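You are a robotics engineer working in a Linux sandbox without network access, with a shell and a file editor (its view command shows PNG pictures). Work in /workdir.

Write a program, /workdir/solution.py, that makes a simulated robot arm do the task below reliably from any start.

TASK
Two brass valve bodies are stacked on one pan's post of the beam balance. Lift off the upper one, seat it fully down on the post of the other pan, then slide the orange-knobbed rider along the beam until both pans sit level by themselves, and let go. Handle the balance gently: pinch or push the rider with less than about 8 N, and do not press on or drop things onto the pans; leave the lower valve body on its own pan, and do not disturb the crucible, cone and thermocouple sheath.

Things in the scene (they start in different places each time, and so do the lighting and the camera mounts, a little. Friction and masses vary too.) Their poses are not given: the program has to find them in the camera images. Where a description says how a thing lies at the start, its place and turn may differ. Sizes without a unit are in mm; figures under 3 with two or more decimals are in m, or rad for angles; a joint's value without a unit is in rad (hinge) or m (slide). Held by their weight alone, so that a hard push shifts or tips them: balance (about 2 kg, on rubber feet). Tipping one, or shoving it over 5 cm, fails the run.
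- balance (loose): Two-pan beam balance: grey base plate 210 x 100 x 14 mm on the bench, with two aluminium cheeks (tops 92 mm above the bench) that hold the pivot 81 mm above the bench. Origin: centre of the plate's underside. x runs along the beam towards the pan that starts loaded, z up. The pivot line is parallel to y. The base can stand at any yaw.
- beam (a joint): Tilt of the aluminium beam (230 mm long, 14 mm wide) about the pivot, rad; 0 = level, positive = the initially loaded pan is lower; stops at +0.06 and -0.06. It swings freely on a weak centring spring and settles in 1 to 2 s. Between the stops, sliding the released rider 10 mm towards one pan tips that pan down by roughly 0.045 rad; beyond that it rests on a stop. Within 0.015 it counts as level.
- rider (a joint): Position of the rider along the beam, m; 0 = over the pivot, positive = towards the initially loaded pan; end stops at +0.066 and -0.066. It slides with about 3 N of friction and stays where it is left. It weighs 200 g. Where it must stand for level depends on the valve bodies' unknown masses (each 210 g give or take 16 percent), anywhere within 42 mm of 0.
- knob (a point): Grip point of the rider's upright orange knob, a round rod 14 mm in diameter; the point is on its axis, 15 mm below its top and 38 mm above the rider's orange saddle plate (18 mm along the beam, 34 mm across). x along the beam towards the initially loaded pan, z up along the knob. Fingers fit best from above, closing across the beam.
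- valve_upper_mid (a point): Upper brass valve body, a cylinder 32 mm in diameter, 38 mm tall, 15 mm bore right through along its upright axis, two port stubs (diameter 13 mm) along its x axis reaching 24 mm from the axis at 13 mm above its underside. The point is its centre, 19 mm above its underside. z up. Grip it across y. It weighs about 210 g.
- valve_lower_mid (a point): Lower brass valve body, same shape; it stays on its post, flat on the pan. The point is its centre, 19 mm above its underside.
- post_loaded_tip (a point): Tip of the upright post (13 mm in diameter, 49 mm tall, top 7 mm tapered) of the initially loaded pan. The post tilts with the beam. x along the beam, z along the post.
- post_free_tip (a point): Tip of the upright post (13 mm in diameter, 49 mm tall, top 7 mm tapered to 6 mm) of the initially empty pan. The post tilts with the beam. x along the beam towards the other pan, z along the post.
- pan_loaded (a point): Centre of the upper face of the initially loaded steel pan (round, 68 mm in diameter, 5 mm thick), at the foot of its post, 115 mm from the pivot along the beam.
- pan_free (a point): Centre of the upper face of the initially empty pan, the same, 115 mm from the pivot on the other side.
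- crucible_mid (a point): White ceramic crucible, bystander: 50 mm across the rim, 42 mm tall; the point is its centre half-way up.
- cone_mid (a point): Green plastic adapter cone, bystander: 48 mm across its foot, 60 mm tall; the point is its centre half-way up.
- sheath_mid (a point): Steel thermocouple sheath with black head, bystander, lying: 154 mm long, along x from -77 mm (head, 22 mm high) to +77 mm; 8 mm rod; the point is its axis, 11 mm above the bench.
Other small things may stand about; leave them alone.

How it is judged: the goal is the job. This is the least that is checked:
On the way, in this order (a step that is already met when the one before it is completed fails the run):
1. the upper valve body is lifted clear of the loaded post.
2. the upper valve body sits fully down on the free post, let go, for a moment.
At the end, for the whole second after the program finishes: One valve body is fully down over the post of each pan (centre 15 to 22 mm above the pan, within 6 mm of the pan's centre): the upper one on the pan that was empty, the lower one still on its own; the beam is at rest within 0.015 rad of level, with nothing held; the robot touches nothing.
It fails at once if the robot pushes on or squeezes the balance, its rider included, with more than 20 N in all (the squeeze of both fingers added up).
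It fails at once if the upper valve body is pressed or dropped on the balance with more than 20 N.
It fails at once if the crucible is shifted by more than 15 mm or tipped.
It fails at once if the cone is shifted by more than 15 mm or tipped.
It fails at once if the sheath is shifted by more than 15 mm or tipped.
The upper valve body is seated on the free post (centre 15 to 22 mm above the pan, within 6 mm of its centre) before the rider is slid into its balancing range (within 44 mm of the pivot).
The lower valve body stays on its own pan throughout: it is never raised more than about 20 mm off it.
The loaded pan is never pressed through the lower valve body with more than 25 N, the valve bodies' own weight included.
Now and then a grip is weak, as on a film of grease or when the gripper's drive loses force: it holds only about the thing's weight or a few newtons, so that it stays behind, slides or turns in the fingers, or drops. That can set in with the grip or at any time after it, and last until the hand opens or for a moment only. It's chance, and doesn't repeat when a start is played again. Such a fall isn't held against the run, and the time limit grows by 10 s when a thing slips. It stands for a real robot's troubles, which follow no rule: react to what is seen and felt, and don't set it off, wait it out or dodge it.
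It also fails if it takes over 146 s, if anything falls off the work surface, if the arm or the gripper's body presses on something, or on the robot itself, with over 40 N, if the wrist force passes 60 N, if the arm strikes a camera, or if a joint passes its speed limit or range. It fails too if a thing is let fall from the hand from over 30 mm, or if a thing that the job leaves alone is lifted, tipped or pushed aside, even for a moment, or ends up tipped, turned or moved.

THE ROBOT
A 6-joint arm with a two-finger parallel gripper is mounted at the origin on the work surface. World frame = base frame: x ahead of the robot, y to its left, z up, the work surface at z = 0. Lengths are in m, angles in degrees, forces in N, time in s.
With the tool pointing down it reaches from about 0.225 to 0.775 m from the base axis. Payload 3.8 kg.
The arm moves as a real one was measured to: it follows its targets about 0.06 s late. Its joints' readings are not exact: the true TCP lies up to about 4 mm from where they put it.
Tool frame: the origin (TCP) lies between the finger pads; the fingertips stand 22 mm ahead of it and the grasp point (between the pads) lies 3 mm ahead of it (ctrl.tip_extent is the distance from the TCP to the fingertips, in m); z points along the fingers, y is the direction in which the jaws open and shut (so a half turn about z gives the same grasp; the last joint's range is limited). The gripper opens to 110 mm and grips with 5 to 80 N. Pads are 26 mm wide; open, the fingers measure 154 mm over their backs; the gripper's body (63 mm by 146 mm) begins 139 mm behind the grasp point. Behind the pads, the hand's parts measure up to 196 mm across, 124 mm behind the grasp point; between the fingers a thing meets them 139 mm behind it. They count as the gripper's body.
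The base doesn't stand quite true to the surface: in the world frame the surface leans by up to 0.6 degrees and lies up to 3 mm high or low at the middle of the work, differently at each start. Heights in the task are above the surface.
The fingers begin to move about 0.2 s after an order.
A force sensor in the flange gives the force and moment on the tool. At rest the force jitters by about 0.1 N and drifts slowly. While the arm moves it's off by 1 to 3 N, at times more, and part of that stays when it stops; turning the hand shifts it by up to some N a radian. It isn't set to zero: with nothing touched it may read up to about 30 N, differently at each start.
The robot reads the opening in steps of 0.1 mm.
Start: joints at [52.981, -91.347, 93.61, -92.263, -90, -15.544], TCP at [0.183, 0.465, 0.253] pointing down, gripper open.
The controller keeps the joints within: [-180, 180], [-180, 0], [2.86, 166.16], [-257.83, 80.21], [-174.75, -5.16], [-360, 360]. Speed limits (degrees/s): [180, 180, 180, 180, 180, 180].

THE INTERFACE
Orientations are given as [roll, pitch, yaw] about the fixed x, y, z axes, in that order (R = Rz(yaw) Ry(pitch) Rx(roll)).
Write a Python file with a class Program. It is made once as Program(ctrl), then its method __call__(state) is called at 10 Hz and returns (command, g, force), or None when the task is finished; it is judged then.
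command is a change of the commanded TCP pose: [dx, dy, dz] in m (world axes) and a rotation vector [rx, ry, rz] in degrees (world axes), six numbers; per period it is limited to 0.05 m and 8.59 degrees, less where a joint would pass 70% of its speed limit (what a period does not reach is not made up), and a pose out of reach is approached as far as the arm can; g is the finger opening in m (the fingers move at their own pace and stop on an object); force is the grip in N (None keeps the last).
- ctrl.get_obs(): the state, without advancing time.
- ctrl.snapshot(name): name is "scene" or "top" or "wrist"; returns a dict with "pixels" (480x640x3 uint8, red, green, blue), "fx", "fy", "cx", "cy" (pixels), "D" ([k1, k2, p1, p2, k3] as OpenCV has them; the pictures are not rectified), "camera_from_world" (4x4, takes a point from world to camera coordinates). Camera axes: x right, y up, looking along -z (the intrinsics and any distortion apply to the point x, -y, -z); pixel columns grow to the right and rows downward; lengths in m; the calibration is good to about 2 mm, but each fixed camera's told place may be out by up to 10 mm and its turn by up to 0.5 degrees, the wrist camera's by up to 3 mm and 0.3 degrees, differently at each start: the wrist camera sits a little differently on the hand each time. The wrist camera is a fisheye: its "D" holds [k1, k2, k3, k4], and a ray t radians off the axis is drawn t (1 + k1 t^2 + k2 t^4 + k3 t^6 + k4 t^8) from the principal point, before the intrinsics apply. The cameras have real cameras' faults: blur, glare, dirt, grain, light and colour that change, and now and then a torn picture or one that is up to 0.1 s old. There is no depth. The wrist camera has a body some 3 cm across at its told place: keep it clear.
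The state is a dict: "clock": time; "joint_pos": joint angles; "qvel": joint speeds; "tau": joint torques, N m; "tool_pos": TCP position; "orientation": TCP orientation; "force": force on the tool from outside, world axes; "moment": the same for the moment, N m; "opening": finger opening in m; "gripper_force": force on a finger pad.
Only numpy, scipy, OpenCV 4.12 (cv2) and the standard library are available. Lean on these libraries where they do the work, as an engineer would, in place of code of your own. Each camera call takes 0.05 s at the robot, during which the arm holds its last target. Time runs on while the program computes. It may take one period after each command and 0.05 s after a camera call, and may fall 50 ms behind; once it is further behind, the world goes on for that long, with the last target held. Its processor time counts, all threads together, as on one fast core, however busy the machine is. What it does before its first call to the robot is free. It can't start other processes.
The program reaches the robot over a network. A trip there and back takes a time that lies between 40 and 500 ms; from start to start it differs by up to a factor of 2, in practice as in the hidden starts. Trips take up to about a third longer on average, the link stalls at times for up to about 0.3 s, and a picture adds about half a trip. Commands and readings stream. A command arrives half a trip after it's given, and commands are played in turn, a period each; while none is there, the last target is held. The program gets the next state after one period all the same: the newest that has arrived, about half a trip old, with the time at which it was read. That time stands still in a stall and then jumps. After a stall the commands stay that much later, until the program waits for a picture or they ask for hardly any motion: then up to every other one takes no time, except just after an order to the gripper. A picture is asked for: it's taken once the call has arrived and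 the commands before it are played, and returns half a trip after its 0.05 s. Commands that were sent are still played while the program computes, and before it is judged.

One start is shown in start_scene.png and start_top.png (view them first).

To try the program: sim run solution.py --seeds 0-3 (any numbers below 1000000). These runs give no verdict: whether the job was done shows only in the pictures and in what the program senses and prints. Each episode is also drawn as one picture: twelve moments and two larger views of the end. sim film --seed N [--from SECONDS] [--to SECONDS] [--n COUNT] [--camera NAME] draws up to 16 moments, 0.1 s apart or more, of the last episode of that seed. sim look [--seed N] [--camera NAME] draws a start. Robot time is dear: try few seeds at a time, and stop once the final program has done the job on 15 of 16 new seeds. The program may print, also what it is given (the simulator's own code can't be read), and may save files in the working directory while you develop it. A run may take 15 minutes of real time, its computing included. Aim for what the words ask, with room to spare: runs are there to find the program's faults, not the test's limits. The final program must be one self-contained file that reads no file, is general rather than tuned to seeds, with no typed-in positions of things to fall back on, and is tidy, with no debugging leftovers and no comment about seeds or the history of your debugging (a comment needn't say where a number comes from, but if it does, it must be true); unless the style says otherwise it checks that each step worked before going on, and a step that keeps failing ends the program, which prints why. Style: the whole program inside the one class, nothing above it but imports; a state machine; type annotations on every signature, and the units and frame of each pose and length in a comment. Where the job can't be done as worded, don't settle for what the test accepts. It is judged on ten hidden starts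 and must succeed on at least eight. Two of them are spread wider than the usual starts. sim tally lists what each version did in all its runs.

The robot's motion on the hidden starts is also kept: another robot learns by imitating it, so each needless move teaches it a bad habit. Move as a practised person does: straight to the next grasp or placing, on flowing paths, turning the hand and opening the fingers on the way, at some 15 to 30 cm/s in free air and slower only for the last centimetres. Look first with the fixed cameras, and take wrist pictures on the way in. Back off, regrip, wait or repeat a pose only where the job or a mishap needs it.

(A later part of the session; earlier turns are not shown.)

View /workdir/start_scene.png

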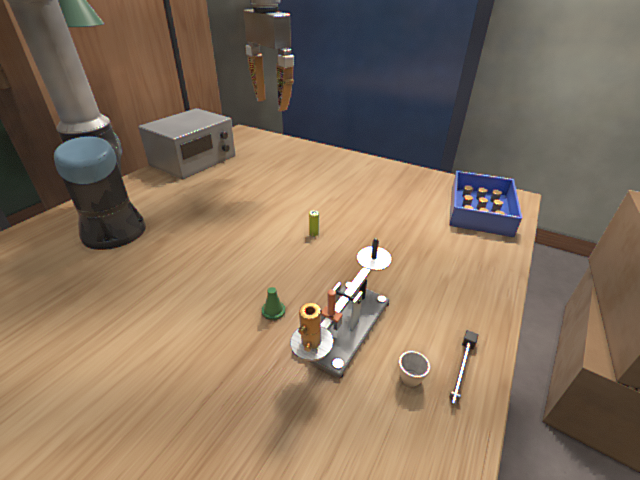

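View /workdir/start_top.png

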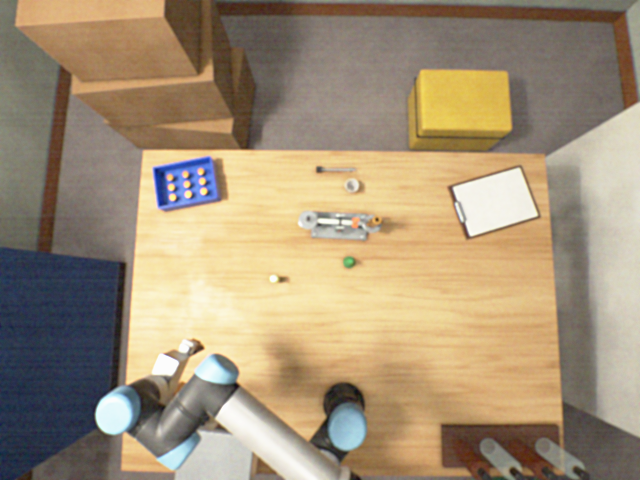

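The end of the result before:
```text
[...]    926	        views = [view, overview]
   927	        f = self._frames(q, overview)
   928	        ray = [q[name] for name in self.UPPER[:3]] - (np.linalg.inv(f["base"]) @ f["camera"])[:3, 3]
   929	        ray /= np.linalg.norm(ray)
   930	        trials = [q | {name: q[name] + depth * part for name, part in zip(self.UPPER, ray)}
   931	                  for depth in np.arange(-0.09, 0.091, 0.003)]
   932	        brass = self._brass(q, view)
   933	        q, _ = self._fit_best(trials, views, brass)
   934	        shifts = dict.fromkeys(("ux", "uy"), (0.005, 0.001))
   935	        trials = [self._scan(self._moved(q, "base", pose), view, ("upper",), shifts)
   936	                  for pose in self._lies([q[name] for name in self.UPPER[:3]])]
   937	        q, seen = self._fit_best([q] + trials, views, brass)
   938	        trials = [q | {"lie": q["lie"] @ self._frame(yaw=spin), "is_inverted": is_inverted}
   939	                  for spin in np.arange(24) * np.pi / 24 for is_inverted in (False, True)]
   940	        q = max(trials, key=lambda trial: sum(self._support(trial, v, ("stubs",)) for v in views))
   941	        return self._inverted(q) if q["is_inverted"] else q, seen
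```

```bash
cd /workdir && cat -n solution.py | sed -n 1,480p
```

```bash
cd /workdir && cat -n solution.py | sed -n '480,$p'
```

```text
     1	from collections.abc import Callable, Generator, Iterable
     2	from itertools import product
     3	from typing import Any
     4	
     5	import cv2
     6	import numpy as np
     7	from scipy.ndimage import median_filter
     8	from scipy.spatial import ConvexHull
     9	from scipy.spatial.transform import Rotation
    10	
    11	
    12	class Program:
    13	    """Moves the upper valve body to the free post, then levels the balance with its rider.
    14	
    15	    Units are m, rad, N and s unless stated. A pose is a 4x4 matrix, in the world frame unless
    16	    stated. Frames:
    17	      base          centre of the plate's underside, x towards the initially loaded pan, z up
    18	      beam          at the pivot, tilting with the beam
    19	      loaded, free  centre of a pan's upper face, axes as the beam
    20	      rider         the beam frame, moved along x to the rider
    21	      lower, upper  centre of a valve body's underside, x along its stubs, z along its bore
    22	      tool          the TCP, z along the fingers; hand is the same with z pointing back
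    23	    """
    24	
    25	    Command = tuple[np.ndarray, float, float]  # pose step (m, deg; world axes), opening m, grip N
    26	    Steps = Generator[Command, None, Any]
    27	    Scene = dict[str, Any]                     # the estimated quantities, see __init__
    28	    View = dict[str, Any]                      # a wrist picture with its edge maps and poses
    29	
    30	    PERIOD = 0.1          # s
    31	    PIVOT_Z = 0.081       # m, base frame
    32	    STOP = 0.06           # rad, the beam's tilt on a stop
    33	    PAN_X = 0.115         # m, beam frame
    34	    PAN_Z = 0.0046        # m, beam frame
    35	    POST_H = 0.049        # m above the pan
    36	    VALVE_H = 0.038       # m
    37	    KNOB_TOP = 0.0595     # m, rider frame
    38	    KNOB_R = 0.007        # m
    39	    TILT_PER_M = 4.8      # rad of beam tilt per m of rider travel
    40	    SETTLING = 0.65       # s, time constant of the released beam
    41	    RIDER_RANGE = 0.042   # m, the level position lies within this of the pivot
    42	
    43	    TIP_Z = 0.007         # m, fingertips in the frame of the valve body they hold
    44	    PUSH_Z = 0.040        # m, fingertips in the rider frame when pushing the knob
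    45	    WIDE = 0.070          # m, opening around a valve body
    46	    SHUT = 0.022          # m, opening ordered on a valve body; a lost one leaves room for the post
    47	    NARROW = 0.056        # m, the same where there is little room
    48	    CAGE = 0.034          # m, opening around the knob, which leaves the beam free to swing
    49	    LIGHT_GRIP = 8.0      # N, while the valve body is on a post
    50	    CARRY_GRIP = 20.0     # N
    51	    FAST = 0.28           # m/s in free air
    52	    TURN = 1.35           # rad/s
    53	    LEVEL = 0.008         # rad, the tilt accepted as level
    54	    SEEN = 0.35           # share of a body's outline that must lie on edges in a picture
    55	    THERE = 0.45          # the same, to tell that a valve body is in a place at all
    56	    HAND_YAW = 0.0125     # rad about tool z, by which the hand stands off its joints' readings
    57	
    58	    BASE = ("x", "y", "z", "roll", "pitch", "yaw")
    59	    ROUGH = dict(zip(BASE, (0.01, 0.01, 0.005, 0.006, 0.006, 0.05)))  # m, rad: spread at first
    60	    UPPER = ("ux", "uy", "uz", "uroll", "upitch", "uyaw")
    61	    BALANCE = ("base", "beam", "loaded", "free", "rider", "lower")
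    62	    FINGERS = ("left", "right")
    63	
    64	    def __init__(self, ctrl: Any) -> None:
    65	        self.ctrl = ctrl
    66	        self.solids = self._build_model()
    67	        # BASE: the balance's pose; tilt, rider: its joints; lx, ly: the lower valve body on its
    68	        # pan; mx, my, mz: the wrist camera's offset from its told place, tool frame. The upper
    69	        # valve body's pose in the frame named by holder is that of UPPER times the pose lie;
    70	        # is_inverted: that pose stands at the end far from the stubs.
    71	        names = self.BASE + self.UPPER + ("rider", "lx", "ly", "mx", "my", "mz")
    72	        self.scene = dict.fromkeys(names, 0.0) | {
    73	            "tilt": self.STOP, "holder": "loaded", "uz": self.VALVE_H, "lie": np.eye(4),
    74	            "is_inverted": False}
    75	        self.obs: dict[str, Any] = {}
    76	        self.pose = np.eye(4)                  # commanded TCP pose
    77	        self.mount: np.ndarray | None = None   # told wrist camera pose, tool frame
    78	        self.opening, self.grip = 0.11, self.LIGHT_GRIP
    79	        self.held_at = np.zeros(3)             # m, the TCP when the valve body was last felt
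    80	        self.overview: Program.View = {}       # the picture in which a dropped body was found
    81	        self.target = 0.0                      # m, beam frame: where to push the rider next
    82	        self.side = -1                         # direction of the last push along beam x
    83	        self.give = {-1: 0.0019, 1: 0.0019}    # m by which a push falls short, per direction
    84	        self.bounds = [-self.RIDER_RANGE, self.RIDER_RANGE]  # m, beam frame: around level
    85	        self.tries: dict[str, int] = {}
    86	        self.machine = self._run()
    87	
    88	    def __call__(self, state: dict[str, Any]) -> Command | None:
    89	        self.obs = state
    90	        if state["gripper_force"] > 0.2:
    91	            self.held_at = state["tool_pos"]
    92	        return next(self.machine, None)
    93	
    94	    # ------------------------------------------------------------------ state machine
    95	
    96	    def _run(self) -> Steps:
    97	        """Each state yields commands and returns the name of the next state."""
    98	        states = {  # name: (method, how often it may be entered)
    99	            "locate": (self._locate, 3), "approach": (self._approach, 6),
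   100	            "grasp": (self._grasp, 5), "carry": (self._carry, 5), "aim": (self._aim, 10),
   101	            "seat": (self._seat, 5), "inspect": (self._inspect, 5), "push": (self._push, 9),
   102	            "read": (self._read, 12), "leave": (self._leave, 1), "find": (self._find, 6),
   103	            "fetch": (self._fetch, 5),
   104	        }
   105	        self.pose = self._frame(*self.obs["tool_pos"], *np.radians(self.obs["orientation"]))
   106	        name = "locate"
   107	        while name in states:
   108	            method, limit = states[name]
   109	            self.tries[name] = self.tries.get(name, 0) + 1
   110	            if self.tries[name] > limit:
   111	                name = f"stopped: step '{name}' did not work in {limit} tries"
   112	            else:
   113	                name = yield from method()
   114	        print(name)
   115	
   116	    def _locate(self) -> Steps:
   117	        """Find the balance roughly in the fixed cameras."""
   118	        score, x, y, yaw = self._search_balance([self.ctrl.snapshot(n) for n in ("top", "scene")])
   119	        if score < 1.5:
   120	            yield from self._hold(0.2)
   121	            return "locate"
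   122	        self.scene.update(x=x, y=y, yaw=yaw, rider=0.056)
   123	        return "approach"
   124	
   125	    def _approach(self) -> Steps:
   126	        """Go over the stack and measure it with the wrist camera."""
   127	        self.opening = self.WIDE
   128	        stack = self._frames(self.scene)["upper"]
   129	        yield from self._glide([(self._reach(stack, self.VALVE_H + 0.035), self.FAST, 0.0)])
   130	        view = yield from self._look()
   131	        q, fingers = self._fit_mount(self.scene, view)
   132	        bodies = self.BALANCE + ("upper",)
   133	        q = self._lock_on(q, view, bodies)
   134	        q = self._scan(q, view, ("rider",), {"rider": (0.016, 0.001)})
   135	        q = max((q | {"uyaw": yaw} for yaw in np.arange(-0.84, 0.85, 0.07)),
   136	                key=lambda trial: self._support(trial, view, ("stubs",)))
   137	        q, seen = self._fit(q, [view], bodies + ("stubs",), self.ROUGH | {
   138	            "rider": 0.005, "lx": 0.001, "ly": 0.001, "ux": 0.001, "uy": 0.001, "uyaw": 0.1})
   139	        if min(seen["base"], seen["loaded"], max(fingers.values())) < self.SEEN:
   140	            return "approach"
   141	        self.scene = q
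   142	        if seen["upper"] < self.THERE:
   143	            return "find" if "carry" in self.tries else "approach"
   144	        return "grasp"
   145	
   146	    def _grasp(self) -> Steps:
   147	        """Close on the upper valve body, across its stubs."""
   148	        valve = self._frames(self.scene)["upper"]
   149	        yield from self._glide([(self._reach(valve, self.TIP_Z), 0.13, 0.0)])
   150	        return (yield from self._close())
   151	
   152	    def _carry(self) -> Steps:
   153	        """Lift the valve body clear of posts and knob, and take it over the free post."""
   154	        self.grip = self.CARRY_GRIP
   155	        legs = [(self._raised(self.pose), 0.15, 0.0),
   156	                (self._place(self.POST_H + 0.025), self.FAST, 0.3)]
   157	        if (yield from self._glide(legs, self._is_holding, brake=True)):
   158	            return "aim"
   159	        return (yield from self._back_off())
   160	
   161	    def _aim(self) -> Steps:
   162	        """Measure the held valve body and the free pan in the same picture."""
   163	        self.grip = self.LIGHT_GRIP
   164	        view = yield from self._look()
   165	        if not self._is_holding():
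   166	            return (yield from self._back_off())
   167	        q, seen = self._refit_balance(self.scene, view, {})
   168	        q, held = self._fit_held(q, view)
   169	        if min(seen["free"], held["upper"]) < self.SEEN:
   170	            return "aim"
   171	        self.scene = q
   172	        return "seat"
   173	
   174	    def _seat(self) -> Steps:
   175	        """Lower the valve body over the post until the pan just yields, and let go."""
   176	        zero = self.obs["force"]
   177	        legs = [(self._place(self.POST_H + 0.002), 0.08, 0.0), (self._place(-0.002), 0.04, 0.25)]
   178	        if not (yield from self._glide(legs, lambda: self._is_holding() and self._is_light(zero, 7))):
   179	            if not self._is_holding():
   180	                return (yield from self._back_off())
   181	            yield from self._glide([(self._place(self.POST_H + 0.025), 0.1, 0.0)])
   182	            return "aim"
   183	        for depth in (-0.004, -0.006):  # m; the pan takes the weight, some 2 N, when it is reached
   184	            yield from self._arrive()
   185	            if self.obs["force"][2] - zero[2] > 1.5:
   186	                break
   187	            yield from self._glide([(self._place(depth), 0.02, 0.0)])
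   188	        self.opening = 0.05
   189	        yield from self._hold(0.3)
   190	        self._expect_on("free")
   191	        return "inspect"
   192	
   193	    def _inspect(self) -> Steps:
   194	        """Go over the knob, jaws along the beam, and check from there that the body is seated."""
   195	        over = self._at_knob(self.scene["rider"], self.scene["tilt"], 0.0)
   196	        over = over @ self._frame(z=self.PUSH_Z - self.KNOB_TOP - 0.02)
   197	        clear = self.pose.copy()
   198	        clear[2, 3] = max(over[2, 3], clear[2, 3])
   199	        yield from self._glide([(clear, 0.15, 0.0), (over, self.FAST, 0.3)], opening=self.CAGE)
   200	        view = yield from self._look()
   201	        q, seen = self._refit_balance(self.scene, view, {"rider": 0.002})
   202	        if min(seen["base"], seen["rider"], seen["lower"]) < self.SEEN:
   203	            return "inspect"
   204	        self.scene = q
   205	        return "push" if self._is_seated(q, view) else "find"
   206	
   207	    def _push(self) -> Steps:
   208	        """Push the knob to self.target with one finger pad, then stand clear of it.
   209	
   210	        The push first tips the beam onto a stop; the finger follows that arc, so that the rider
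   211	        ends at a known place whatever the friction.
   212	        """
   213	        rider, tilt = self.scene["rider"], self.scene["tilt"]
   214	        side = 1 if self.target > rider else -1
   215	        ahead = side * (self.CAGE / 2 - self.KNOB_R + self.give[side])
   216	        zero = self.obs["force"]
   217	        legs = [(self._at_knob(rider, tilt, 0.5 * ahead), 0.1, 0.0),
   218	                (self._at_knob(rider, side * self.STOP, ahead), 0.04, 0.15),
   219	                (self._at_knob(self.target, side * self.STOP, ahead), 0.06, 0.15),
   220	                (self._at_knob(self.target, 0.0, 0.0), 0.05, 0.0)]
   221	        if not (yield from self._glide(legs, lambda: self._is_light(zero, 10.0))):
   222	            yield from self._glide([(self.pose @ self._frame(z=-0.04), 0.1, 0.0)])
   223	            return "stopped: the rider resists with more than 10 N"
   224	        self.side = side
   225	        self.scene.update(rider=self.target, tilt=0.0)
   226	        yield from self._hold(0.6)
   227	        return "read"
   228	
   229	    def _read(self) -> Steps:
   230	        """Watch the beam settle, and work out from its tilt where the rider belongs."""
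   231	        last = None  # (time s, tilt rad) in the picture before
   232	        for _ in range(8):
   233	            view = yield from self._look()
   234	            q = self._scan(self.scene, view, ("loaded", "free", "lower", "upper"),
   235	                           {"tilt": (0.12, 0.01)})
   236	            q = self._scan(q, view, ("rider",), {"rider": (0.01, 0.001)})
   237	            q, seen = self._refit_balance(q, view, {"tilt": 0.05, "rider": 0.005})
   238	            if min(seen[body] for body in ("base", "loaded", "free", "rider")) < self.SEEN:
   239	                continue
   240	            self.scene = q
   241	            if last:
   242	                swing = q["tilt"] - last[1]
   243	                rest = q["tilt"] + swing / np.expm1(max(view["time"] - last[0], 0.4) / self.SETTLING)
   244	                if abs(rest) < self.LEVEL and abs(swing) < 0.004:
   245	                    return "leave"
   246	                if abs(rest) > self.LEVEL and abs(swing) < min(0.3 * abs(rest), 0.012):
   247	                    self._choose_target(q["rider"], rest)
   248	                    return "push"
   249	            last = view["time"], q["tilt"]
   250	        return "read"
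   251	
   252	    def _choose_target(self, rider: float, tilt: float) -> None:
   253	        """Set the next rider position from its present one (m) and the tilt at rest (rad)."""
   254	        self.give[self.side] += 0.5 * np.clip(self.side * (self.target - rider), -0.003, 0.003)
   255	        limit = self.STOP - 0.005  # rad; a tilt beyond this may be the stop's
   256	        span = limit / self.TILT_PER_M
   257	        if tilt > limit:
   258	            self.bounds[1] = rider - span
   259	            self.target = max(rider - 2 * span, np.mean(self.bounds))
   260	        elif tilt < -limit:
   261	            self.bounds[0] = rider + span
   262	            self.target = min(rider + 2 * span, np.mean(self.bounds))
   263	        else:
   264	            self.target = rider - tilt / self.TILT_PER_M
   265	
   266	    def _leave(self) -> Steps:
   267	        """Rise clear of the knob."""
   268	        yield from self._glide([(self.pose @ self._frame(z=-0.045), 0.15, 0.0)])
   269	        return "done: the valve body is moved and the beam is level"
   270	
   271	    def _back_off(self) -> Steps:
   272	        """With the valve body lost, rise clear and go and look where it most likely is."""
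   273	        f = self._frames(self.scene)
   274	        gaps = {pan: np.linalg.norm((self.held_at - f[pan][:3, 3])[:2]) for pan in ("loaded", "free")}
   275	        pan = min(gaps, key=gaps.get)
   276	        self._expect_on(pan)
   277	        self.opening = 0.05
   278	        clear = self.pose.copy()
   279	        clear[2, 3] = max(clear[2, 3], f["base"][2, 3] + 0.2)
   280	        yield from self._hold(0.2)
   281	        yield from self._glide([(clear, 0.15, 0.0)])
   282	        if gaps[pan] > 0.012:
   283	            return "find"
   284	        return "approach" if pan == "loaded" else "inspect"
   285	
   286	    def _find(self) -> Steps:
   287	        """Look for a dropped valve body from high over the balance."""
   288	        self.opening = 0.11
   289	        stands = ((0.075, 0.07), (-0.05, -0.07), (0.16, 0.0))  # m, tool frame: one for each look
   290	        over = self._reach(self._frames(self.scene)["base"], 0.31)
   291	        over = over @ self._frame(*stands[(self.tries["find"] - 1) % len(stands)])
   292	        yield from self._glide([(over, self.FAST, 0.0)])
   293	        view = yield from self._look()
   294	        q = self._lock_on(self.scene, view, self.BALANCE)
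   295	        q, seen = self._refit_balance(q, view, {"tilt": 0.02, "rider": 0.003})
   296	        if seen["base"] < self.SEEN:
   297	            return "find"
   298	        self.scene = q
   299	        for pan, then in (("free", "inspect"), ("loaded", "approach")):
   300	            self._expect_on(pan)
   301	            if self._is_seated(self.scene, view):
   302	                return then
   303	        found = self._search_valve(self.scene, view)
   304	        if not found:
   305	            return "find"
   306	        self.scene, self.overview = found, view
   307	        return "fetch"
   308	
   309	    def _fetch(self) -> Steps:
   310	        """Measure the dropped valve body from close by, and grip it where there is room."""
   311	        self.opening = self.WIDE
   312	        f = self._frames(self.scene)
   313	        centre = f["upper"] @ [0, 0, self.VALVE_H / 2, 1]
   314	        over = self.pose.copy()
   315	        over[:3, 3] = *centre[:2], max(centre[2] + 0.08, f["base"][2, 3] + 0.21)
   316	        yield from self._glide([(over, self.FAST, 0.0)])
   317	        view = yield from self._look()
   318	        q, _ = self._refit_balance(self.scene, view, {})
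   319	        drift = self._frames(q)["base"] @ np.linalg.inv(f["base"])
   320	        q, seen = self._fit_dropped(q, view, self.overview | {"tool": drift @ self.overview["tool"]})
   321	        if seen < 0.5:
   322	            return "find"
   323	        for self.scene in (q, self._inverted(q)):
   324	            grasp = self._plan_grasp()
   325	            if grasp is not None:
   326	                break
   327	        else:
   328	            return "stopped: the dropped valve body lies where the fingers cannot grip it"
   329	        if self.scene["is_inverted"]:
   330	            print("the dropped valve body can only be gripped to go on the post upside down")
   331	        self.opening = self.NARROW
   332	        yield from self._glide([(self._raised(grasp), self.FAST, 0.0), (grasp, 0.12, 0.2)])
   333	        return (yield from self._close())
   334	
   335	    # ------------------------------------------------------------------ hand poses
   336	
   337	    @staticmethod
   338	    def _frame(x: float = 0.0, y: float = 0.0, z: float = 0.0,
   339	               roll: float = 0.0, pitch: float = 0.0, yaw: float = 0.0) -> np.ndarray:
   340	        pose = np.eye(4)
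   341	        pose[:3, 3] = x, y, z
   342	        if roll or pitch or yaw:
   343	            pose[:3, :3] = Rotation.from_euler("xyz", [roll, pitch, yaw]).as_matrix()
   344	        return pose
   345	
   346	    def _reach(self, frame: np.ndarray, height: float) -> np.ndarray:
   347	        """TCP pose pointing down frame's z, tips at height (m) in it, jaws along its y."""
   348	        pose = frame @ self._frame(z=height + self.ctrl.tip_extent, roll=np.pi)
   349	        return pose if pose[:3, 0] @ self.pose[:3, 0] > 0 else pose @ self._frame(yaw=np.pi)
   350	
   351	    def _place(self, height: float) -> np.ndarray:
   352	        """TCP pose that puts the held body's underside at height (m) on the free post's axis.
   353	
   354	        The jaws keep their heading as nearly as the arm's reach allows.
   355	        """
   356	        f = self._frames(self.scene)
   357	        in_valve = np.linalg.inv(f["upper"]) @ self.pose
   358	        jaws = f["free"][:3, :3].T @ self.pose[:3, 1]
   359	        keep = np.arctan2(jaws[1], jaws[0]) - np.arctan2(in_valve[1, 1], in_valve[0, 1])
   360	        poses = [f["free"] @ self._frame(z=height, yaw=keep + turn) @ in_valve
   361	                 for turn in sorted(np.radians(np.arange(-180, 180, 15)), key=abs)]
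   362	        return next(filter(self._is_in_reach, poses), poses[0])
   363	
   364	    @staticmethod
   365	    def _is_in_reach(pose: np.ndarray) -> bool:
   366	        """Whether a TCP pose points down, or leans so that the wrist stays in the arm's reach."""
   367	        wrist = pose @ [0, 0, -0.32, 1]
   368	        return pose[2, 2] < -0.98 or 0.35 < np.linalg.norm(wrist[:2]) < 0.72
   369	
   370	    def _raised(self, grasp: np.ndarray) -> np.ndarray:
   371	        """The TCP pose grasp, lifted until the valve body clears posts and knob by 0.03 m."""
   372	        f = self._frames(self.scene)
   373	        up = f["upper"][:3, 2] if f["upper"][2, 2] > 0.9 else np.array([0.0, 0.0, 1.0])
   374	        height = (np.linalg.inv(f["base"]) @ f["upper"])[2, 3]
   375	        return self._frame(*up * max(0.172 - height, 0.03)) @ grasp
   376	
   377	    def _plan_grasp(self) -> np.ndarray | None:
   378	        """The most upright TCP pose that grips the valve body's upper end and touches nothing."""
   379	        f = self._frames(self.scene)
   380	        options = []
   381	        for spin, lean, depth in product(np.radians(np.arange(0, 360, 15)),
   382	                                         np.radians(np.arange(-45, 46, 15)), (0.018, 0.011, 0.004)):
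   383	            grasp = (f["upper"] @ self._frame(z=0.031, pitch=lean, yaw=spin)
   384	                     @ self._frame(z=self.ctrl.tip_extent - depth, roll=np.pi))
   385	            slant = np.arccos(-grasp[2, 2])
   386	            if slant < 0.9 and abs(grasp[2, 1]) < 0.35 and self._is_in_reach(grasp):
   387	                turn = Rotation.from_matrix(grasp[:3, :3] @ self.pose[:3, :3].T).magnitude()
   388	                options.append((slant + abs(lean) + 0.2 * turn - 40 * depth, grasp))
   389	        finger = np.vstack([s["edges"][::2, 0] for s in self.solids if s["body"] == "left"])
   390	        finger = np.vstack([finger, finger * [0, 1, 1]])
   391	        body = np.array(list(product((-0.1, -0.032, 0.032), np.linspace(-0.08, 0.08, 9),
   392	                                     (-0.2,)))).tolist()
   393	        body += product((-0.032, 0.032), np.linspace(-0.08, 0.08, 9), (-0.125,))
   394	
   395	        def hand(opening: float) -> np.ndarray:  # points on the hand, m, tool frame
   396	            left = finger + [0, opening / 2, 0]
   397	            points = np.vstack([left, left * [1, -1, 1], body])
   398	            return np.c_[points, np.ones(len(points))]
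   399	
   400	        for _, grasp in sorted(options, key=lambda option: option[0]):
   401	            shut = grasp @ hand(0.032).T
   402	            path = np.hstack([shut] + [pose @ hand(self.NARROW).T
   403	                                       for pose in np.linspace(grasp, self._raised(grasp), 8)])
   404	            if ((np.linalg.inv(f["base"]) @ path)[2].min() > 0.002
   405	                    and self._clearance(f, shut, ("stubs",)) > 0.0015
   406	                    and self._clearance(f, path, self.BALANCE) > 0.0015):
   407	                return grasp
   408	        return None
   409	
   410	    def _at_knob(self, rider: float, tilt: float, ahead: float) -> np.ndarray:
   411	        """TCP pose with the tips at the knob's push height, ahead (m, base x) of its axis."""
   412	        x = rider + self.PUSH_Z * tilt + ahead
   413	        spot = self._frame(x, 0.0, self.PIVOT_Z - rider * tilt, yaw=np.pi / 2)
   414	        return self._reach(self._frames(self.scene)["base"] @ spot, self.PUSH_Z)
   415	
   416	    def _moved(self, q: Scene, holder: str, pose: np.ndarray) -> Scene:
   417	        """q with the upper valve body at pose in holder's frame; UPPER turns it about its centre."""
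   418	        centre = (pose @ [0, 0, self.VALVE_H / 2, 1])[:3]
   419	        return q | dict(zip(self.UPPER, [*centre, 0.0, 0.0, 0.0]),
   420	                        holder=holder, lie=self._frame(*-centre) @ pose)
   421	
   422	    def _expect_on(self, pan: str) -> None:
   423	        """Take the upper valve body to be down on that pan's post."""
   424	        f = self._frames(self.scene)
   425	        stubs = f[pan][:3, :3].T @ f["upper"][:3, 0]
   426	        self.scene.update(dict.fromkeys(self.UPPER, 0.0), holder=pan, lie=np.eye(4),
   427	                          uz=self.VALVE_H if pan == "loaded" else 0.0,
   428	                          uyaw=np.arctan2(stubs[1], stubs[0]))
   429	
   430	    # ------------------------------------------------------------------ motion
   431	
   432	    def _hold(self, seconds: float) -> Steps:
   433	        for _ in range(round(seconds / self.PERIOD)):
   434	            yield np.zeros(6), self.opening, self.grip
   435	
   436	    def _arrive(self) -> Steps:
   437	        """Hold until the readings, which lag by the network's trip, show the commanded place."""
   438	        for _ in range(12):
   439	            if np.linalg.norm(self.obs["tool_pos"] - self.pose[:3, 3]) < 0.0005:
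   440	                return
   441	            yield from self._hold(self.PERIOD)
   442	
   443	    def _glide(self, legs: list[tuple[np.ndarray, float, float]],
   444	               guard: Callable[[], bool] | None = None, brake: bool = False,
   445	               opening: float | None = None) -> Steps:
   446	        """Move through legs of (TCP pose, top speed m/s, overlap with the leg before in s).
   447	
   448	        The legs' smooth speed profiles add up, which rounds the corners. The fingers go to
   449	        opening (m) half-way. Returns False once guard() does, stopping dead unless brake is set.
   450	        """
   451	        steps, start, end = np.zeros((0, 6)), self.pose, 0
   452	        for goal, speed, overlap in legs:
   453	            shift = goal[:3, 3] - start[:3, 3]
   454	            turn = Rotation.from_matrix(goal[:3, :3] @ start[:3, :3].T).as_rotvec()
   455	            cruise = max(np.linalg.norm(shift) / speed, np.linalg.norm(turn) / self.TURN)
   456	            ramp = np.clip(cruise, 0.15, 0.5)
   457	            count = int(np.ceil(max(cruise + ramp, 2 * ramp) / self.PERIOD))
   458	            times = (np.arange(count) + 0.5) * self.PERIOD
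   459	            pace = np.sin(np.minimum(np.minimum(times, times[::-1]) / ramp, 1) * np.pi / 2) ** 2
   460	            first = max(end - round(overlap / self.PERIOD), 0)
   461	            end = first + count
   462	            steps = np.pad(steps, ((0, max(end - len(steps), 0)), (0, 0)))
   463	            steps[first:end] += np.outer(pace / pace.sum(), np.r_[shift, turn])
   464	            start = goal
   465	        for index, step in enumerate(steps):
   466	            if guard and not guard():
   467	                for share in (0.6, 0.25) if brake else ():
   468	                    yield self._step(step * share)
   469	                return False
   470	            if opening and index >= len(steps) / 2:
   471	                self.opening = opening
   472	            yield self._step(step)
   473	        return True
   474	
   475	    def _step(self, step: np.ndarray) -> Command:
   476	        """Command a shift (m) and rotation vector (rad) of the TCP, world axes."""
   477	        self.pose = self.pose.copy()
   478	        self.pose[:3, 3] += step[:3]
   479	        self.pose[:3, :3] = Rotation.from_rotvec(step[3:]).as_matrix() @ self.pose[:3, :3]
   480	        return np.r_[step[:3], np.degrees(step[3:])], self.opening, self.grip
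```

```text
   480	        return np.r_[step[:3], np.degrees(step[3:])], self.opening, self.grip
   481	
   482	    def _close(self) -> Steps:
   483	        """Close on the valve body, anew if the grip feels weak; returns the next state's name."""
   484	        wide = self.opening
   485	        for _ in range(3):
   486	            self.opening, self.grip = self.SHUT, self.LIGHT_GRIP
   487	            closed = 0
   488	            for _ in range(25):
   489	                yield from self._hold(self.PERIOD)
   490	                closed += self.obs["opening"] < 0.034
   491	                if closed and self._is_holding() and self.obs["gripper_force"] > self.grip / 2:
   492	                    f = self._frames(self.scene)
   493	                    self.scene = self._moved(self.scene, "hand", np.linalg.inv(f["hand"]) @ f["upper"])
   494	                    return "carry"
   495	                if closed > 4:
   496	                    break
   497	            if not self._is_holding():
   498	                break
   499	            self.opening = wide
   500	            yield from self._hold(0.6)
   501	            while self.obs["opening"] < 0.034:
   502	                yield from self._hold(self.PERIOD)
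   503	        self.held_at = self.obs["tool_pos"]
   504	        return (yield from self._back_off())
   505	
   506	    def _is_light(self, zero: np.ndarray, limit: float) -> bool:
   507	        """Whether the force on the tool is within limit (N) of zero (N, world axes)."""
   508	        return bool(np.linalg.norm(self.obs["force"] - zero) < limit)
   509	
   510	    def _is_holding(self) -> bool:
   511	        return self.obs["opening"] > self.SHUT + 0.003
   512	
   513	    # ------------------------------------------------------------------ fixed cameras
   514	
   515	    @staticmethod
   516	    def _project_fixed(shot: dict[str, Any], points: np.ndarray) -> np.ndarray:
   517	        """Pixels of world points (m, any leading shape) in a fixed camera's picture."""
   518	        pose = shot["camera_from_world"]
   519	        local = (points @ pose[:3, :3].T + pose[:3, 3]) * [1, -1, -1]
   520	        xy = local[..., :2] / np.maximum(local[..., 2:], 0.05)
   521	        r2 = np.minimum((xy ** 2).sum(-1, keepdims=True), 2.0)
   522	        xy = xy * (1 + shot["D"][0] * r2 + shot["D"][1] * r2 ** 2)
   523	        return (xy * [shot["fx"], shot["fy"]] + [shot["cx"], shot["cy"]]).astype(np.float32)
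   524	
   525	    @staticmethod
   526	    def _colour_cues(pixels: np.ndarray) -> np.ndarray:
   527	        """Maps (0..1) of how grey, how orange and how brassy a pixel is against the bench."""
   528	        red, green, blue = cv2.split(np.log(cv2.GaussianBlur(np.float32(pixels), (0, 0), 1) + 8))
   529	        hues = cv2.merge([blue - red, red - green, green - blue])
   530	        bench = median_filter(cv2.resize(hues, (40, 30), interpolation=cv2.INTER_AREA), (9, 9, 1))
   531	        bench = cv2.resize(bench, pixels.shape[1::-1])
   532	        scale = np.full_like(bench, 0.25)
   533	        scale[..., 0] = np.maximum(-0.6 * bench[..., 0], 0.1)
   534	        return np.clip((hues - bench) / scale, 0, 1)
   535	
   536	    def _search_balance(self, shots: list[dict[str, Any]]) -> tuple[float, float, float, float]:
   537	        """Best (score, world x m, world y m, yaw rad) of a colour template of the balance."""
   538	        cell, rim = 0.005, 42  # m; cells of margin around the searched area
   539	        xs, ys = np.arange(0.0, 1.0, cell), np.arange(-0.65, 0.65, cell)
   540	        ground = np.stack(np.meshgrid(xs, ys, [0.0], indexing="ij"), -1)[:, :, 0]
   541	        along, turns = np.linspace(-0.09, 0.09, 7), np.arange(6) * np.pi / 3
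   542	        template = [  # colour cue, height m, points (m, base frame), weight
   543	            (0, 0.014, [(x, y) for x in along for y in (-0.038, 0, 0.038)], 1.0),
   544	            (0, 0.014, [(x, y) for x in along for y in (-0.085, 0.085)]
   545	             + [(x, y) for x in (-0.19, 0.19) for y in (-0.04, 0, 0.04)], -1.0),
   546	            (0, 0.095, [(0.022 * np.cos(a) - self.PAN_X, 0.022 * np.sin(a)) for a in turns], 0.5),
   547	            (1, 0.115, [(0.058, 0)], 0.5),
   548	            (2, 0.140, [(0.118, 0)], 0.5),
   549	        ]
   550	        cues = [self._colour_cues(shot["pixels"]) for shot in shots]
   551	        layers = []
   552	        for cue, height, points, weight in template:
   553	            layer = np.zeros(ground.shape[:2], np.float32)
   554	            for shot, maps in zip(shots, cues):
   555	                pixels = self._project_fixed(shot, ground + [0, 0, height])
   556	                flat = cv2.remap(maps[..., cue], pixels, None, cv2.INTER_LINEAR)
   557	                layer += cv2.dilate(flat, None) if len(points) == 1 else flat
   558	            layers.append((cv2.GaussianBlur(layer, (0, 0), 1.2) * weight / len(points), points))
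   559	        found = []
   560	        for yaw in np.radians(np.arange(0, 360, 4)):
   561	            turn = self._frame(yaw=yaw)[:2, :2]
   562	            score = np.zeros((len(xs) - 2 * rim, len(ys) - 2 * rim), np.float32)
   563	            for layer, points in layers:
   564	                for i, j in np.rint(points @ turn.T / cell).astype(int) + rim:
   565	                    score += layer[i:i + score.shape[0], j:j + score.shape[1]]
   566	            i, j = np.unravel_index(score.argmax(), score.shape)
   567	            found.append((float(score[i, j]), xs[i + rim], ys[j + rim], yaw))
   568	        return max(found)
   569	
   570	    # ------------------------------------------------------------------ edge model
   571	
   572	    @staticmethod
   573	    def _solid(body: str, corners: np.ndarray, weight: float = 1.0,
   574	               rimmed: bool = False) -> dict[str, Any]:
   575	        """Convex solid (m, body frame): its face planes and points along its edges.
   576	
   577	        Edges count where they form the outline; with rimmed, those of the end faces always do.
   578	        A solid of weight 0 only hides others.
   579	        """
   580	        hull, rows = ConvexHull(corners), []
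   581	        for i, (triangle, neighbours) in enumerate(zip(hull.simplices, hull.neighbors)):
   582	            for k, j in enumerate(neighbours):
   583	                normals = hull.equations[[i, j], :3]
   584	                if j > i and normals[0] @ normals[1] < 0.9999:
   585	                    a, b = corners[np.delete(triangle, k)]
   586	                    length = np.linalg.norm(b - a)
   587	                    count = max(1, round(length / 0.003))
   588	                    rows += [[a + (b - a) * (n + 0.5) / count, (b - a) / length, *normals]
   589	                             for n in range(count)]
   590	        edges = np.array(rows)  # point, direction and the two faces' normals
   591	        return {"body": body, "weight": weight, "edges": edges,
   592	                "planes": np.unique(hull.equations.round(7), axis=0),
   593	                "always": rimmed & (np.abs(edges[:, 2:, 2]).max(1) > 0.999)}
   594	
   595	    def _build_model(self) -> list[dict[str, Any]]:
   596	        """The balance, valve bodies and fingers as they appear in pictures (m, body frames)."""
   597	        def box(xs: Iterable[float], ys: Iterable[float], zs: Iterable[float]) -> np.ndarray:
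   598	            return np.array([(x, y, z) for x in xs for y in ys for z in zs])
   599	
   600	        def rod(rings: list[tuple[float, float]], sides: int) -> np.ndarray:
   601	            grow = 2 / (1 + np.cos(np.pi / sides))
   602	            return np.array([(grow * radius * np.cos(a), grow * radius * np.sin(a), z)
   603	                             for radius, z in rings for a in np.arange(sides) * 2 * np.pi / sides])
   604	
   605	        solid = self._solid
   606	        axle = rod([(0.004, -0.028), (0.004, 0.028)], 8)[:, [0, 2, 1]] + [0, 0, self.PIVOT_Z]
   607	        screw = rod([(0.0087, 0.0176), (0.0087, 0.0186)], 12)
   608	        stubs = rod([(0.0065, -0.024), (0.0065, 0.024)], 12)[:, [2, 1, 0]] + [0, 0, 0.013]
   609	        finger = np.array([(x, y, z) for x in (-0.0122, 0.0122) for y, z in (
   610	            (0, 0.022), (0.0037, 0.022), (0.029, -0.035), (0.0398, -0.085), (0, -0.098))])
   611	        model = [
   612	            solid("base", box((-0.1046, 0.1046), (-0.0497, 0.0497), (0.0047, 0.0115))),
   613	            solid("base", axle, 0.0),
   614	            solid("beam", box((-0.115, 0.115), (-0.0065, 0.0065), (0.0, 0.0004))),
   615	            solid("beam", box((-0.115, 0.115), (-0.0065, 0.0065), (-0.01, 0.0)), 0.0),
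   616	            solid("rider", box((-0.009, 0.009), (-0.017, 0.017), (0.0046, 0.0076))),
   617	            solid("rider", rod([(0.0066, 0.0076), (0.0066, self.KNOB_TOP)], 16)),
   618	            solid("stubs", stubs, 0.5),
   619	        ]
   620	        for side, pan, valve, jaw in ((1, "loaded", "lower", "left"), (-1, "free", "upper", "right")):
   621	            model += [
   622	                solid("base", box((-0.0145, 0.0145), (side * 0.0199, side * 0.0243),
   623	                                  (0.012, 0.091)), 0.5),
   624	                solid("base", screw + [side * 0.09, 0.037, 0], 0.5),
   625	                solid("base", screw + [side * 0.09, -0.037, 0], 0.5),
   626	                solid(pan, rod([(0.0338, -0.0005), (0.0338, 0)], 48)),
   627	                solid(pan, rod([(0.032, -0.005), (0.0335, 0)], 24), 0.0),
   628	                solid(pan, rod([(0.0065, 0), (0.0065, 0.0414), (0.003, 0.0484)], 12)),
   629	                solid(valve, rod([(0.0153, 0), (0.0153, self.VALVE_H)], 32), rimmed=True),
   630	                solid(valve, rod([(0.0081, 0), (0.0081, self.VALVE_H)], 20), rimmed=True),
   631	                solid(jaw, finger * [1, side, 1]),
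   632	                solid(jaw, box((-0.017, 0.017), (side * 0.017, side * 0.052), (-0.13, -0.085)), 0.0),
   633	            ]
   634	        return model
   635	
   636	    def _frames(self, q: Scene, view: View | None = None) -> dict[str, np.ndarray]:
   637	        """World poses of all bodies, with the hand as in view or else as commanded."""
   638	        frame = self._frame
   639	        tool = view["tool"] if view else self.pose
   640	        base = frame(*[q[name] for name in self.BASE])
   641	        beam = base @ frame(z=self.PIVOT_Z, pitch=q["tilt"])
   642	        f = {"base": base, "beam": beam, "rider": beam @ frame(q["rider"]),
   643	             "loaded": beam @ frame(self.PAN_X, 0, self.PAN_Z),
   644	             "free": beam @ frame(-self.PAN_X, 0, self.PAN_Z), "hand": tool * [1, -1, -1, 1]}
   645	        f["lower"] = f["loaded"] @ frame(q["lx"], q["ly"])
   646	        f["upper"] = f[q["holder"]] @ frame(*[q[name] for name in self.UPPER]) @ q["lie"]
   647	        f["stubs"] = f["upper"] @ frame(z=0.012 * q["is_inverted"])
   648	        if view:
   649	            f["left"] = tool @ frame(y=view["opening"] / 2)
   650	            f["right"] = tool @ frame(y=-view["opening"] / 2)
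   651	            f["camera"] = tool @ frame(q["mx"], q["my"], q["mz"]) @ self.mount
   652	        return f
   653	
   654	    def _clearance(self, f: dict[str, np.ndarray], points: np.ndarray,
   655	                   bodies: Iterable[str]) -> float:
   656	        """Least distance (m, negative inside) of world points (4 x n) from the bodies at f."""
   657	        return min((solid["planes"] @ np.linalg.inv(f[solid["body"]]) @ points).max(0).min()
   658	                   for solid in self.solids if solid["body"] in bodies)
   659	
   660	    def _draw(self, q: Scene, view: View, parts: dict[str, np.ndarray]) -> np.ndarray:
   661	        """Fisheye pixels of points given per body (m, body frames), in the order of parts."""
   662	        f = self._frames(q, view)
   663	        from_world = np.linalg.inv(f["camera"])
   664	        poses = [from_world @ f[body] for body in parts]
   665	        local = np.vstack([p @ t[:3, :3].T + t[:3, 3] for p, t in zip(parts.values(), poses)])
   666	        if not len(local):
   667	            return np.zeros((0, 2))
   668	        return cv2.fisheye.distortPoints((local[:, :2] / local[:, 2:] * [-1, 1])[None],
   669	                                         view["lens"], view["D"])[0]
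   670	
   671	    def _outline(self, q: Scene, view: View, bodies: Iterable[str]) -> dict[str, Any]:
   672	        """The bodies' visible edge points: parts (m, body frames), pixels, normals, weights."""
   673	        f = self._frames(q, view)
   674	        eye = f["camera"][:, 3]
   675	        into = {body: np.linalg.inv(pose) for body, pose in f.items()}
   676	        found: dict[str, list[np.ndarray]] = {body: [] for body in bodies}
   677	        for solid in self.solids:
   678	            if solid["weight"] and solid["body"] in found:
   679	                edges = solid["edges"]
   680	                sight = (into[solid["body"]] @ eye)[:3] - edges[:, 0]
   681	                facing = np.einsum("nij,nj->ni", edges[:, 2:], sight)
   682	                edges = edges[(facing.prod(1) < 0) | solid["always"]]
   683	                found[solid["body"]].append(
   684	                    np.c_[edges[:, 0], edges[:, 1], np.full(len(edges), solid["weight"])])
   685	        rows = {body: np.vstack(found[body]) for body in found}
   686	        world = np.vstack([r[:, :3] @ f[b][:3, :3].T + f[b][:3, 3] for b, r in rows.items()])
   687	        pixels = self._draw(q, view, {b: r[:, :3] for b, r in rows.items()})
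   688	        along = self._draw(q, view, {b: r[:, :3] + 0.001 * r[:, 3:6] for b, r in rows.items()})
   689	        along -= pixels
   690	        length = np.linalg.norm(along, axis=1)
   691	        keep = (pixels > 8).all(1) & (pixels < [632, 440]).all(1) & (length > 0.2)
   692	        for solid in self.solids:  # clip each line of sight against the slightly shrunk solid
   693	            planes = solid["planes"] @ into[solid["body"]] + [0, 0, 0, 0.0003]
   694	            near, far = planes @ eye, world[keep] @ planes[:, :3].T + planes[:, 3]
   695	            cross = near / (near - far + 1e-15)
   696	            keep[keep] = (np.where(far < near, cross, 0).max(1, initial=0)
   697	                          > np.where(far < near, 1, cross).min(1, initial=1))
   698	        owner = np.concatenate([[body] * len(r) for body, r in rows.items()])
   699	        return {"parts": {b: r[keep[owner == b], :3] for b, r in rows.items()},
   700	                "body": owner[keep], "pixels": pixels[keep],
   701	                "normals": along[keep, ::-1] * [1, -1] / length[keep, None],
   702	                "weights": np.vstack(list(rows.values()))[keep, 6]}
   703	
   704	    def _jacobian(self, q: Scene, view: View, outline: dict[str, Any],
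   705	                  names: Iterable[str]) -> np.ndarray:
   706	        """Pixel motion of the outline per unit of each named quantity."""
   707	        moved = [self._draw(q | {name: q[name] + 1e-5}, view, outline["parts"]) for name in names]
< truncated lines 229-251 >
...bs["clock"],
   731	                       "opening": self.obs["opening"], "lens": lens,
   732	                       "sharp": tensor, "soft": cv2.GaussianBlur(tensor, (0, 0), 1.0)}
   733	
   734	    @staticmethod
   735	    def _contrast(tensor: np.ndarray, pixels: np.ndarray, normals: np.ndarray) -> np.ndarray:
   736	        """Colour gradient along each point's normal, at pixels[point, trial]."""
   737	        picked = cv2.remap(tensor, np.float32(pixels), None, cv2.INTER_LINEAR)
   738	        x, y = np.float32(normals.T)
   739	        return np.sqrt(np.abs(np.einsum("ntk,kn->nt", picked, [x * x, 2 * x * y, y * y])))
   740	
   741	    def _scan(self, q: Scene, view: View, bodies: Iterable[str],
   742	              grid: dict[str, tuple[float, float]]) -> Scene:
   743	        """Best match on a grid around q; grid gives each quantity's (half range, step)."""
   744	        outline = self._outline(q, view, bodies)
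   745	        if not len(outline["pixels"]):
   746	            return q
   747	        axes = [np.arange(-round(half / step), round(half / step) + 1) * step
   748	                for half, step in grid.values()]
   749	        trials = np.reshape(np.meshgrid(*axes), (len(grid), -1))
   750	        moves = (self._jacobian(q, view, outline, grid) @ trials).transpose(0, 2, 1)
   751	        contrast = self._contrast(view["soft"], outline["pixels"][:, None] + moves,
   752	                                  outline["normals"])
   753	        best = trials[:, (outline["weights"] @ (contrast / (contrast + 4))).argmax()]
   754	        return q | {name: q[name] + change for name, change in zip(grid, best)}
   755	
   756	    def _support(self, q: Scene, view: View, bodies: Iterable[str]) -> float:
   757	        """Mean edge contrast (0..1) under the bodies' outline."""
   758	        outline = self._outline(q, view, bodies)
   759	        if not len(outline["pixels"]):
   760	            return 0.0
   761	        contrast = self._contrast(view["soft"], outline["pixels"][:, None], outline["normals"])
   762	        return float((contrast / (contrast + 4)).sum() / (len(contrast) + 25))
   763	
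   764	    def _match(self, q: Scene, view: View, bodies: Iterable[str], names: Iterable[str],
   765	               radius: float) -> list[np.ndarray]:
   766	        """For each outline point: its body, weight, the gap (pixels) to the nearest strong edge
   767	        within radius, trust in that edge (0..1), and its motion across the edge per unit of names.
   768	        """
   769	        outline = self._outline(q, view, bodies)
   770	        normals = outline["normals"]
   771	        if not len(normals):
   772	            return []
   773	        offsets = np.arange(-radius, radius + 0.01, 0.125)
   774	        trials = outline["pixels"][:, None] + offsets[:, None] * normals[:, None]
   775	        profile = cv2.GaussianBlur(self._contrast(view["sharp"], trials, normals), (17, 1), 3)
   776	        inner, offsets = profile[:, 1:-1], offsets[1:-1]
   777	        peaks = inner * (inner > profile[:, :-2]) * (inner >= profile[:, 2:])
   778	        best = (peaks * np.exp(-(offsets / radius) ** 2)).argmax(1)
   779	        power = peaks[np.arange(len(best)), best] ** 2
   780	        slopes = np.einsum("ni,nik->nk", normals, self._jacobian(q, view, outline, names))
   781	        return [outline["body"], outline["weights"], offsets[best], power / (power + 9), slopes]
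   782	
   783	    def _fit(self, prior: Scene, views: list[View], bodies: Iterable[str], spread: dict[str, float],
   784	             radii: Iterable[float] = (4, 3, 2, 2)) -> tuple[Scene, dict[str, float]]:
   785	        """Pull the outline onto the pictures' edges, searching within radii (pixels) in turn.
   786	
   787	        spread holds the standard deviations of the fitted quantities about prior. Also returns,
   788	        per body, the share of its outline that lies on an edge.
   789	        """
   790	        q, sigma = prior, np.array(list(spread.values()))
   791	        for radius in radii:
   792	            matches = [self._match(q, view, bodies, spread, radius) for view in views]
   793	            if not all(matches):
   794	                return prior, dict.fromkeys(bodies, 0.0)
   795	            owner, weights, gaps, trust, slopes = map(np.concatenate, zip(*matches))
   796	            slopes *= sigma
   797	            pull = np.array([prior[name] - q[name] for name in spread]) / sigma
   798	            change = np.zeros(len(sigma))
   799	            for _ in range(8):  # reweighted least squares with a Cauchy loss
   800	                misses = (gaps - slopes @ change) / (radius / 4)
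   801	                weighted = slopes.T * (2 * trust * weights / (1 + misses ** 2))
   802	                change = np.linalg.solve(weighted @ slopes + np.eye(len(sigma)),
   803	                                         weighted @ gaps + pull)
   804	            q = q | {name: q[name] + step for name, step in zip(spread, change * sigma)}
   805	        hits = trust * (np.abs(gaps - slopes @ change) < 1)
   806	        return q, {body: hits[owner == body].sum() / ((owner == body).sum() + 3) for body in bodies}
   807	
   808	    def _fit_mount(self, q: Scene, view: View) -> tuple[Scene, dict[str, float]]:
   809	        """Find where the wrist camera really sits from the fingers' outline."""
   810	        q = self._scan(q | {"mx": 0.0, "my": 0.0, "mz": 0.0}, view, self.FINGERS,
   811	                       {"mx": (0.004, 0.0005), "my": (0.004, 0.0005), "mz": (0.003, 0.0015)})
   812	        return self._fit(q, [view], self.FINGERS, dict.fromkeys(("mx", "my", "mz"), 0.002))
   813	
   814	    def _fit_held(self, q: Scene, view: View) -> tuple[Scene, dict[str, float]]:
   815	        """Fit the valve body in the hand: as gripped, else slid down, else also turned."""
   816	        bodies = ("upper", "stubs")
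   817	        play = {"uy": 0.0005, "upitch": 0.01}
   818	        slid = self._scan(q, view, bodies, {"uz": (0.026, 0.001)})
   819	        slid, seen = self._fit(slid, [view], bodies, play | {"uz": 0.005})
   820	        if abs(slid["uz"] - q["uz"]) < 0.0025:
   821	            slid, seen = self._fit(q, [view], bodies, play | {"ux": 0.001, "uz": 0.0005})
   822	        if seen["upper"] > self.SEEN:
   823	            return slid, seen
   824	        trials = [self._scan(q | {"upitch": q["upitch"] + turn}, view, bodies,
   825	                             {"ux": (0.016, 0.001), "uz": (0.026, 0.002)})
   826	                  for turn in np.arange(-0.6, 0.61, 0.1)]
   827	        turned = max(trials, key=lambda trial: self._support(trial, view, bodies))
   828	        return self._fit(turned, [view], bodies, play | {"ux": 0.002, "uz": 0.002, "upitch": 0.05})
   829	
   830	    def _is_seated(self, q: Scene, view: View) -> bool:
   831	        """Whether the upper valve body is seen where q has it, down on its post."""
   832	        fitted, seen = self._fit(q, [view], ("upper",), {"ux": 0.001, "uy": 0.001, "uz": 0.003})
   833	        return seen["upper"] > self.THERE and fitted["uz"] < q["uz"] + 0.003
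   834	
   835	    def _lock_on(self, q: Scene, view: View, bodies: tuple[str, ...]) -> Scene:
   836	        """Find the balance when q may be some centimetres out."""
   837	        grid = {"x": (0.03, 0.003), "y": (0.03, 0.003), "yaw": (0.1, 0.03)}
   838	        q = self._scan(q, view, bodies, grid)
   839	        return self._fit(q, [view], bodies, self.ROUGH, (6, 5, 4, 3))[0]
   840	
   841	    def _refit_balance(self, q: Scene, view: View,
   842	                       extra: dict[str, float]) -> tuple[Scene, dict[str, float]]:
   843	        """Update the balance's pose, which seems to shift a little as the arm moves."""
   844	        bodies = self.BALANCE + (("upper",) if q["holder"] in ("loaded", "free") else ())
   845	        q = self._scan(q, view, bodies, {"x": (0.005, 0.001), "y": (0.005, 0.001)})
   846	        spread = dict(zip(self.BASE, (0.003, 0.003, 0.001, 0.004, 0.004, 0.004)))
   847	        return self._fit(q, [view], bodies, spread | extra)
   848	
   849	    # ------------------------------------------------------------------ a dropped valve body
   850	
   851	    def _brass(self, q: Scene, view: View) -> np.ndarray:
   852	        """Map (0..1) of brass-coloured pixels that the fingers and lower body do not account for."""
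   853	        red, green, blue = cv2.split(cv2.GaussianBlur(np.float32(view["pixels"]), (0, 0), 1) + 8)
   854	        is_yellow = (red > 1.1 * green) & (red * blue < 0.9 * green ** 2)
   855	        brass = self._colour_cues(view["pixels"])[..., 2] * is_yellow
   856	        for body, rest, rim in (("left", 0.0, 12), ("right", 0.0, 12), ("lower", 0.1, 2)):
   857	            points = np.vstack([s["edges"][:, 0] for s in self.solids if s["body"] == body])
   858	            hull = cv2.convexHull(np.int32(self._draw(q, view, {body: points})))
   859	            keep = cv2.fillConvexPoly(np.ones_like(brass), hull, rest)
   860	            brass *= cv2.polylines(keep, [hull], True, rest, rim)
   861	        return brass
   862	
   863	    def _plausibility(self, q: Scene, view: View, brass: np.ndarray) -> float:
   864	        """How well the upper valve body fits at q (0..1): on edges, on brass, in nothing else."""
   865	        ring = [(np.cos(a), np.sin(a), 1.0) for a in np.arange(12) * np.pi / 6]
   866	        f = self._frames(q)
   867	        wall = np.vstack([np.multiply(ring, [0.012, 0.012, z]) for z in (0.012, 0.022, 0.032)])
   868	        wall = f["upper"] @ np.c_[wall, np.ones(len(wall))].T
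   869	        if min(self._clearance(f, wall, self.BALANCE),
   870	               (np.linalg.inv(f["base"]) @ wall)[2].min()) < -0.003:
   871	            return 0.0
   872	        rims = np.vstack([np.multiply(ring, [0.016, 0.016, z]) for z in (0.0, self.VALVE_H)])
   873	        hull = cv2.convexHull(np.int32(np.rint(self._draw(q, view, {"upper": rims}))))
   874	        inside = cv2.fillConvexPoly(np.zeros(brass.shape, np.uint8), hull, 1)
   875	        around = cv2.polylines(np.zeros_like(inside), [hull], True, 1, 12) & ~inside
   876	        colour = cv2.mean(brass, inside)[0] - cv2.mean(brass, around)[0]
   877	        return self._support(q, view, ("upper",)) * max(colour - 0.1, 0.0)
   878	
   879	    def _lies(self, centre: np.ndarray) -> list[np.ndarray]:
   880	        """Poses (base frame) of a valve body standing or lying with its centre at centre (m)."""
   881	        turns = [np.eye(4)] + [self._frame(roll=np.pi / 2, yaw=yaw)
   882	                               for yaw in np.arange(12) * np.pi / 12]
   883	        return [self._frame(*centre) @ turn @ self._frame(z=-self.VALVE_H / 2) for turn in turns]
   884	
   885	    def _inverted(self, q: Scene) -> Scene:
   886	        """The same valve body, with its frame moved to the bore's other end."""
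   887	        return q | {"lie": q["lie"] @ self._frame(z=self.VALVE_H, roll=np.pi),
   888	                    "is_inverted": not q["is_inverted"]}
   889	
   890	    def _search_valve(self, q: Scene, view: View) -> Scene | None:
   891	        """Try the upper valve body standing and lying at each brassy spot near the balance."""
   892	        brass = self._brass(q, view)
   893	        around = np.array([(0.35 * np.cos(a), 0.35 * np.sin(a), 0) for a in np.arange(0, 6.3, 0.2)])
   894	        border = np.int32(self._draw(q, view, {"base": around}))
   895	        spots = cv2.GaussianBlur(brass, (0, 0), 6) * cv2.fillPoly(np.zeros_like(brass), [border], 1)
   896	        f = self._frames(q, view)
   897	        camera = np.linalg.inv(f["base"]) @ f["camera"]
   898	        trials, shifts = [], dict.fromkeys(("ux", "uy"), (0.012, 0.001))
   899	        for _ in range(3):
   900	            spot = cv2.minMaxLoc(spots[:420])[3]
   901	            cv2.circle(spots, spot, 25, 0, -1)
   902	            x, y = cv2.fisheye.undistortPoints(np.float64([[spot]]), view["lens"], view["D"])[0, 0]
   903	            ray = camera[:3, :3] @ [x, -y, -1]
   904	            for height in (0.02, 0.102, 0.14):  # m, the centre when on the bench, beam or stack
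   905	                centre = camera[:3, 3] + ray * (height - camera[2, 3]) / ray[2]
   906	                if height < 0.05 or (np.abs(centre[:2]) < [0.16, 0.04]).all():
   907	                    trials += [self._scan(self._moved(q, "base", pose), view, ("upper",), shifts)
   908	                               for pose in self._lies(centre)]
   909	        best, seen = self._fit_best(trials, [view], brass)
   910	        return best if seen > self.SEEN else None
   911	
   912	    def _fit_best(self, trials: list[Scene], views: list[View],
   913	                  brass: np.ndarray) -> tuple[Scene, float]:
   914	        """Fit the upper valve body from the likeliest trials; returns the best and its share seen."""
   915	        fits = []
   916	        for trial in sorted(trials, key=lambda q: -self._plausibility(q, views[0], brass))[:8]:
   917	            lean = 0.005 if trial["uz"] < 0.035 else 0.15  # rad; on the bench it is level
   918	            spread = dict(zip(self.UPPER, (0.003, 0.003, 0.005, lean, lean, 0.15)))
   919	            fits.append(self._fit(trial, views, ("upper",), spread))
   920	        scores = [self._plausibility(fit, views[0], brass) * seen["upper"] for fit, seen in fits]
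   921	        best, seen = fits[np.argmax(scores)]
   922	        return best, seen["upper"] if max(scores) > 0 else 0.0
   923	
   924	    def _fit_dropped(self, q: Scene, view: View, overview: View) -> tuple[Scene, float]:
   925	        """Fit the dropped valve body's whole pose to the overview and a closer picture."""
   926	        views = [view, overview]
   927	        f = self._frames(q, overview)
   928	        ray = [q[name] for name in self.UPPER[:3]] - (np.linalg.inv(f["base"]) @ f["camera"])[:3, 3]
   929	        ray /= np.linalg.norm(ray)
   930	        trials = [q | {name: q[name] + depth * part for name, part in zip(self.UPPER, ray)}
   931	                  for depth in np.arange(-0.09, 0.091, 0.003)]
   932	        brass = self._brass(q, view)
   933	        q, _ = self._fit_best(trials, views, brass)
   934	        shifts = dict.fromkeys(("ux", "uy"), (0.005, 0.001))
   935	        trials = [self._scan(self._moved(q, "base", pose), view, ("upper",), shifts)
   936	                  for pose in self._lies([q[name] for name in self.UPPER[:3]])]
   937	        q, seen = self._fit_best([q] + trials, views, brass)
   938	        trials = [q | {"lie": q["lie"] @ self._frame(yaw=spin), "is_inverted": is_inverted}
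   939	                  for spin in np.arange(24) * np.pi / 24 for is_inverted in (False, True)]
   940	        q = max(trials, key=lambda trial: sum(self._support(trial, v, ("stubs",)) for v in views))
   941	        return self._inverted(q) if q["is_inverted"] else q, seen
```

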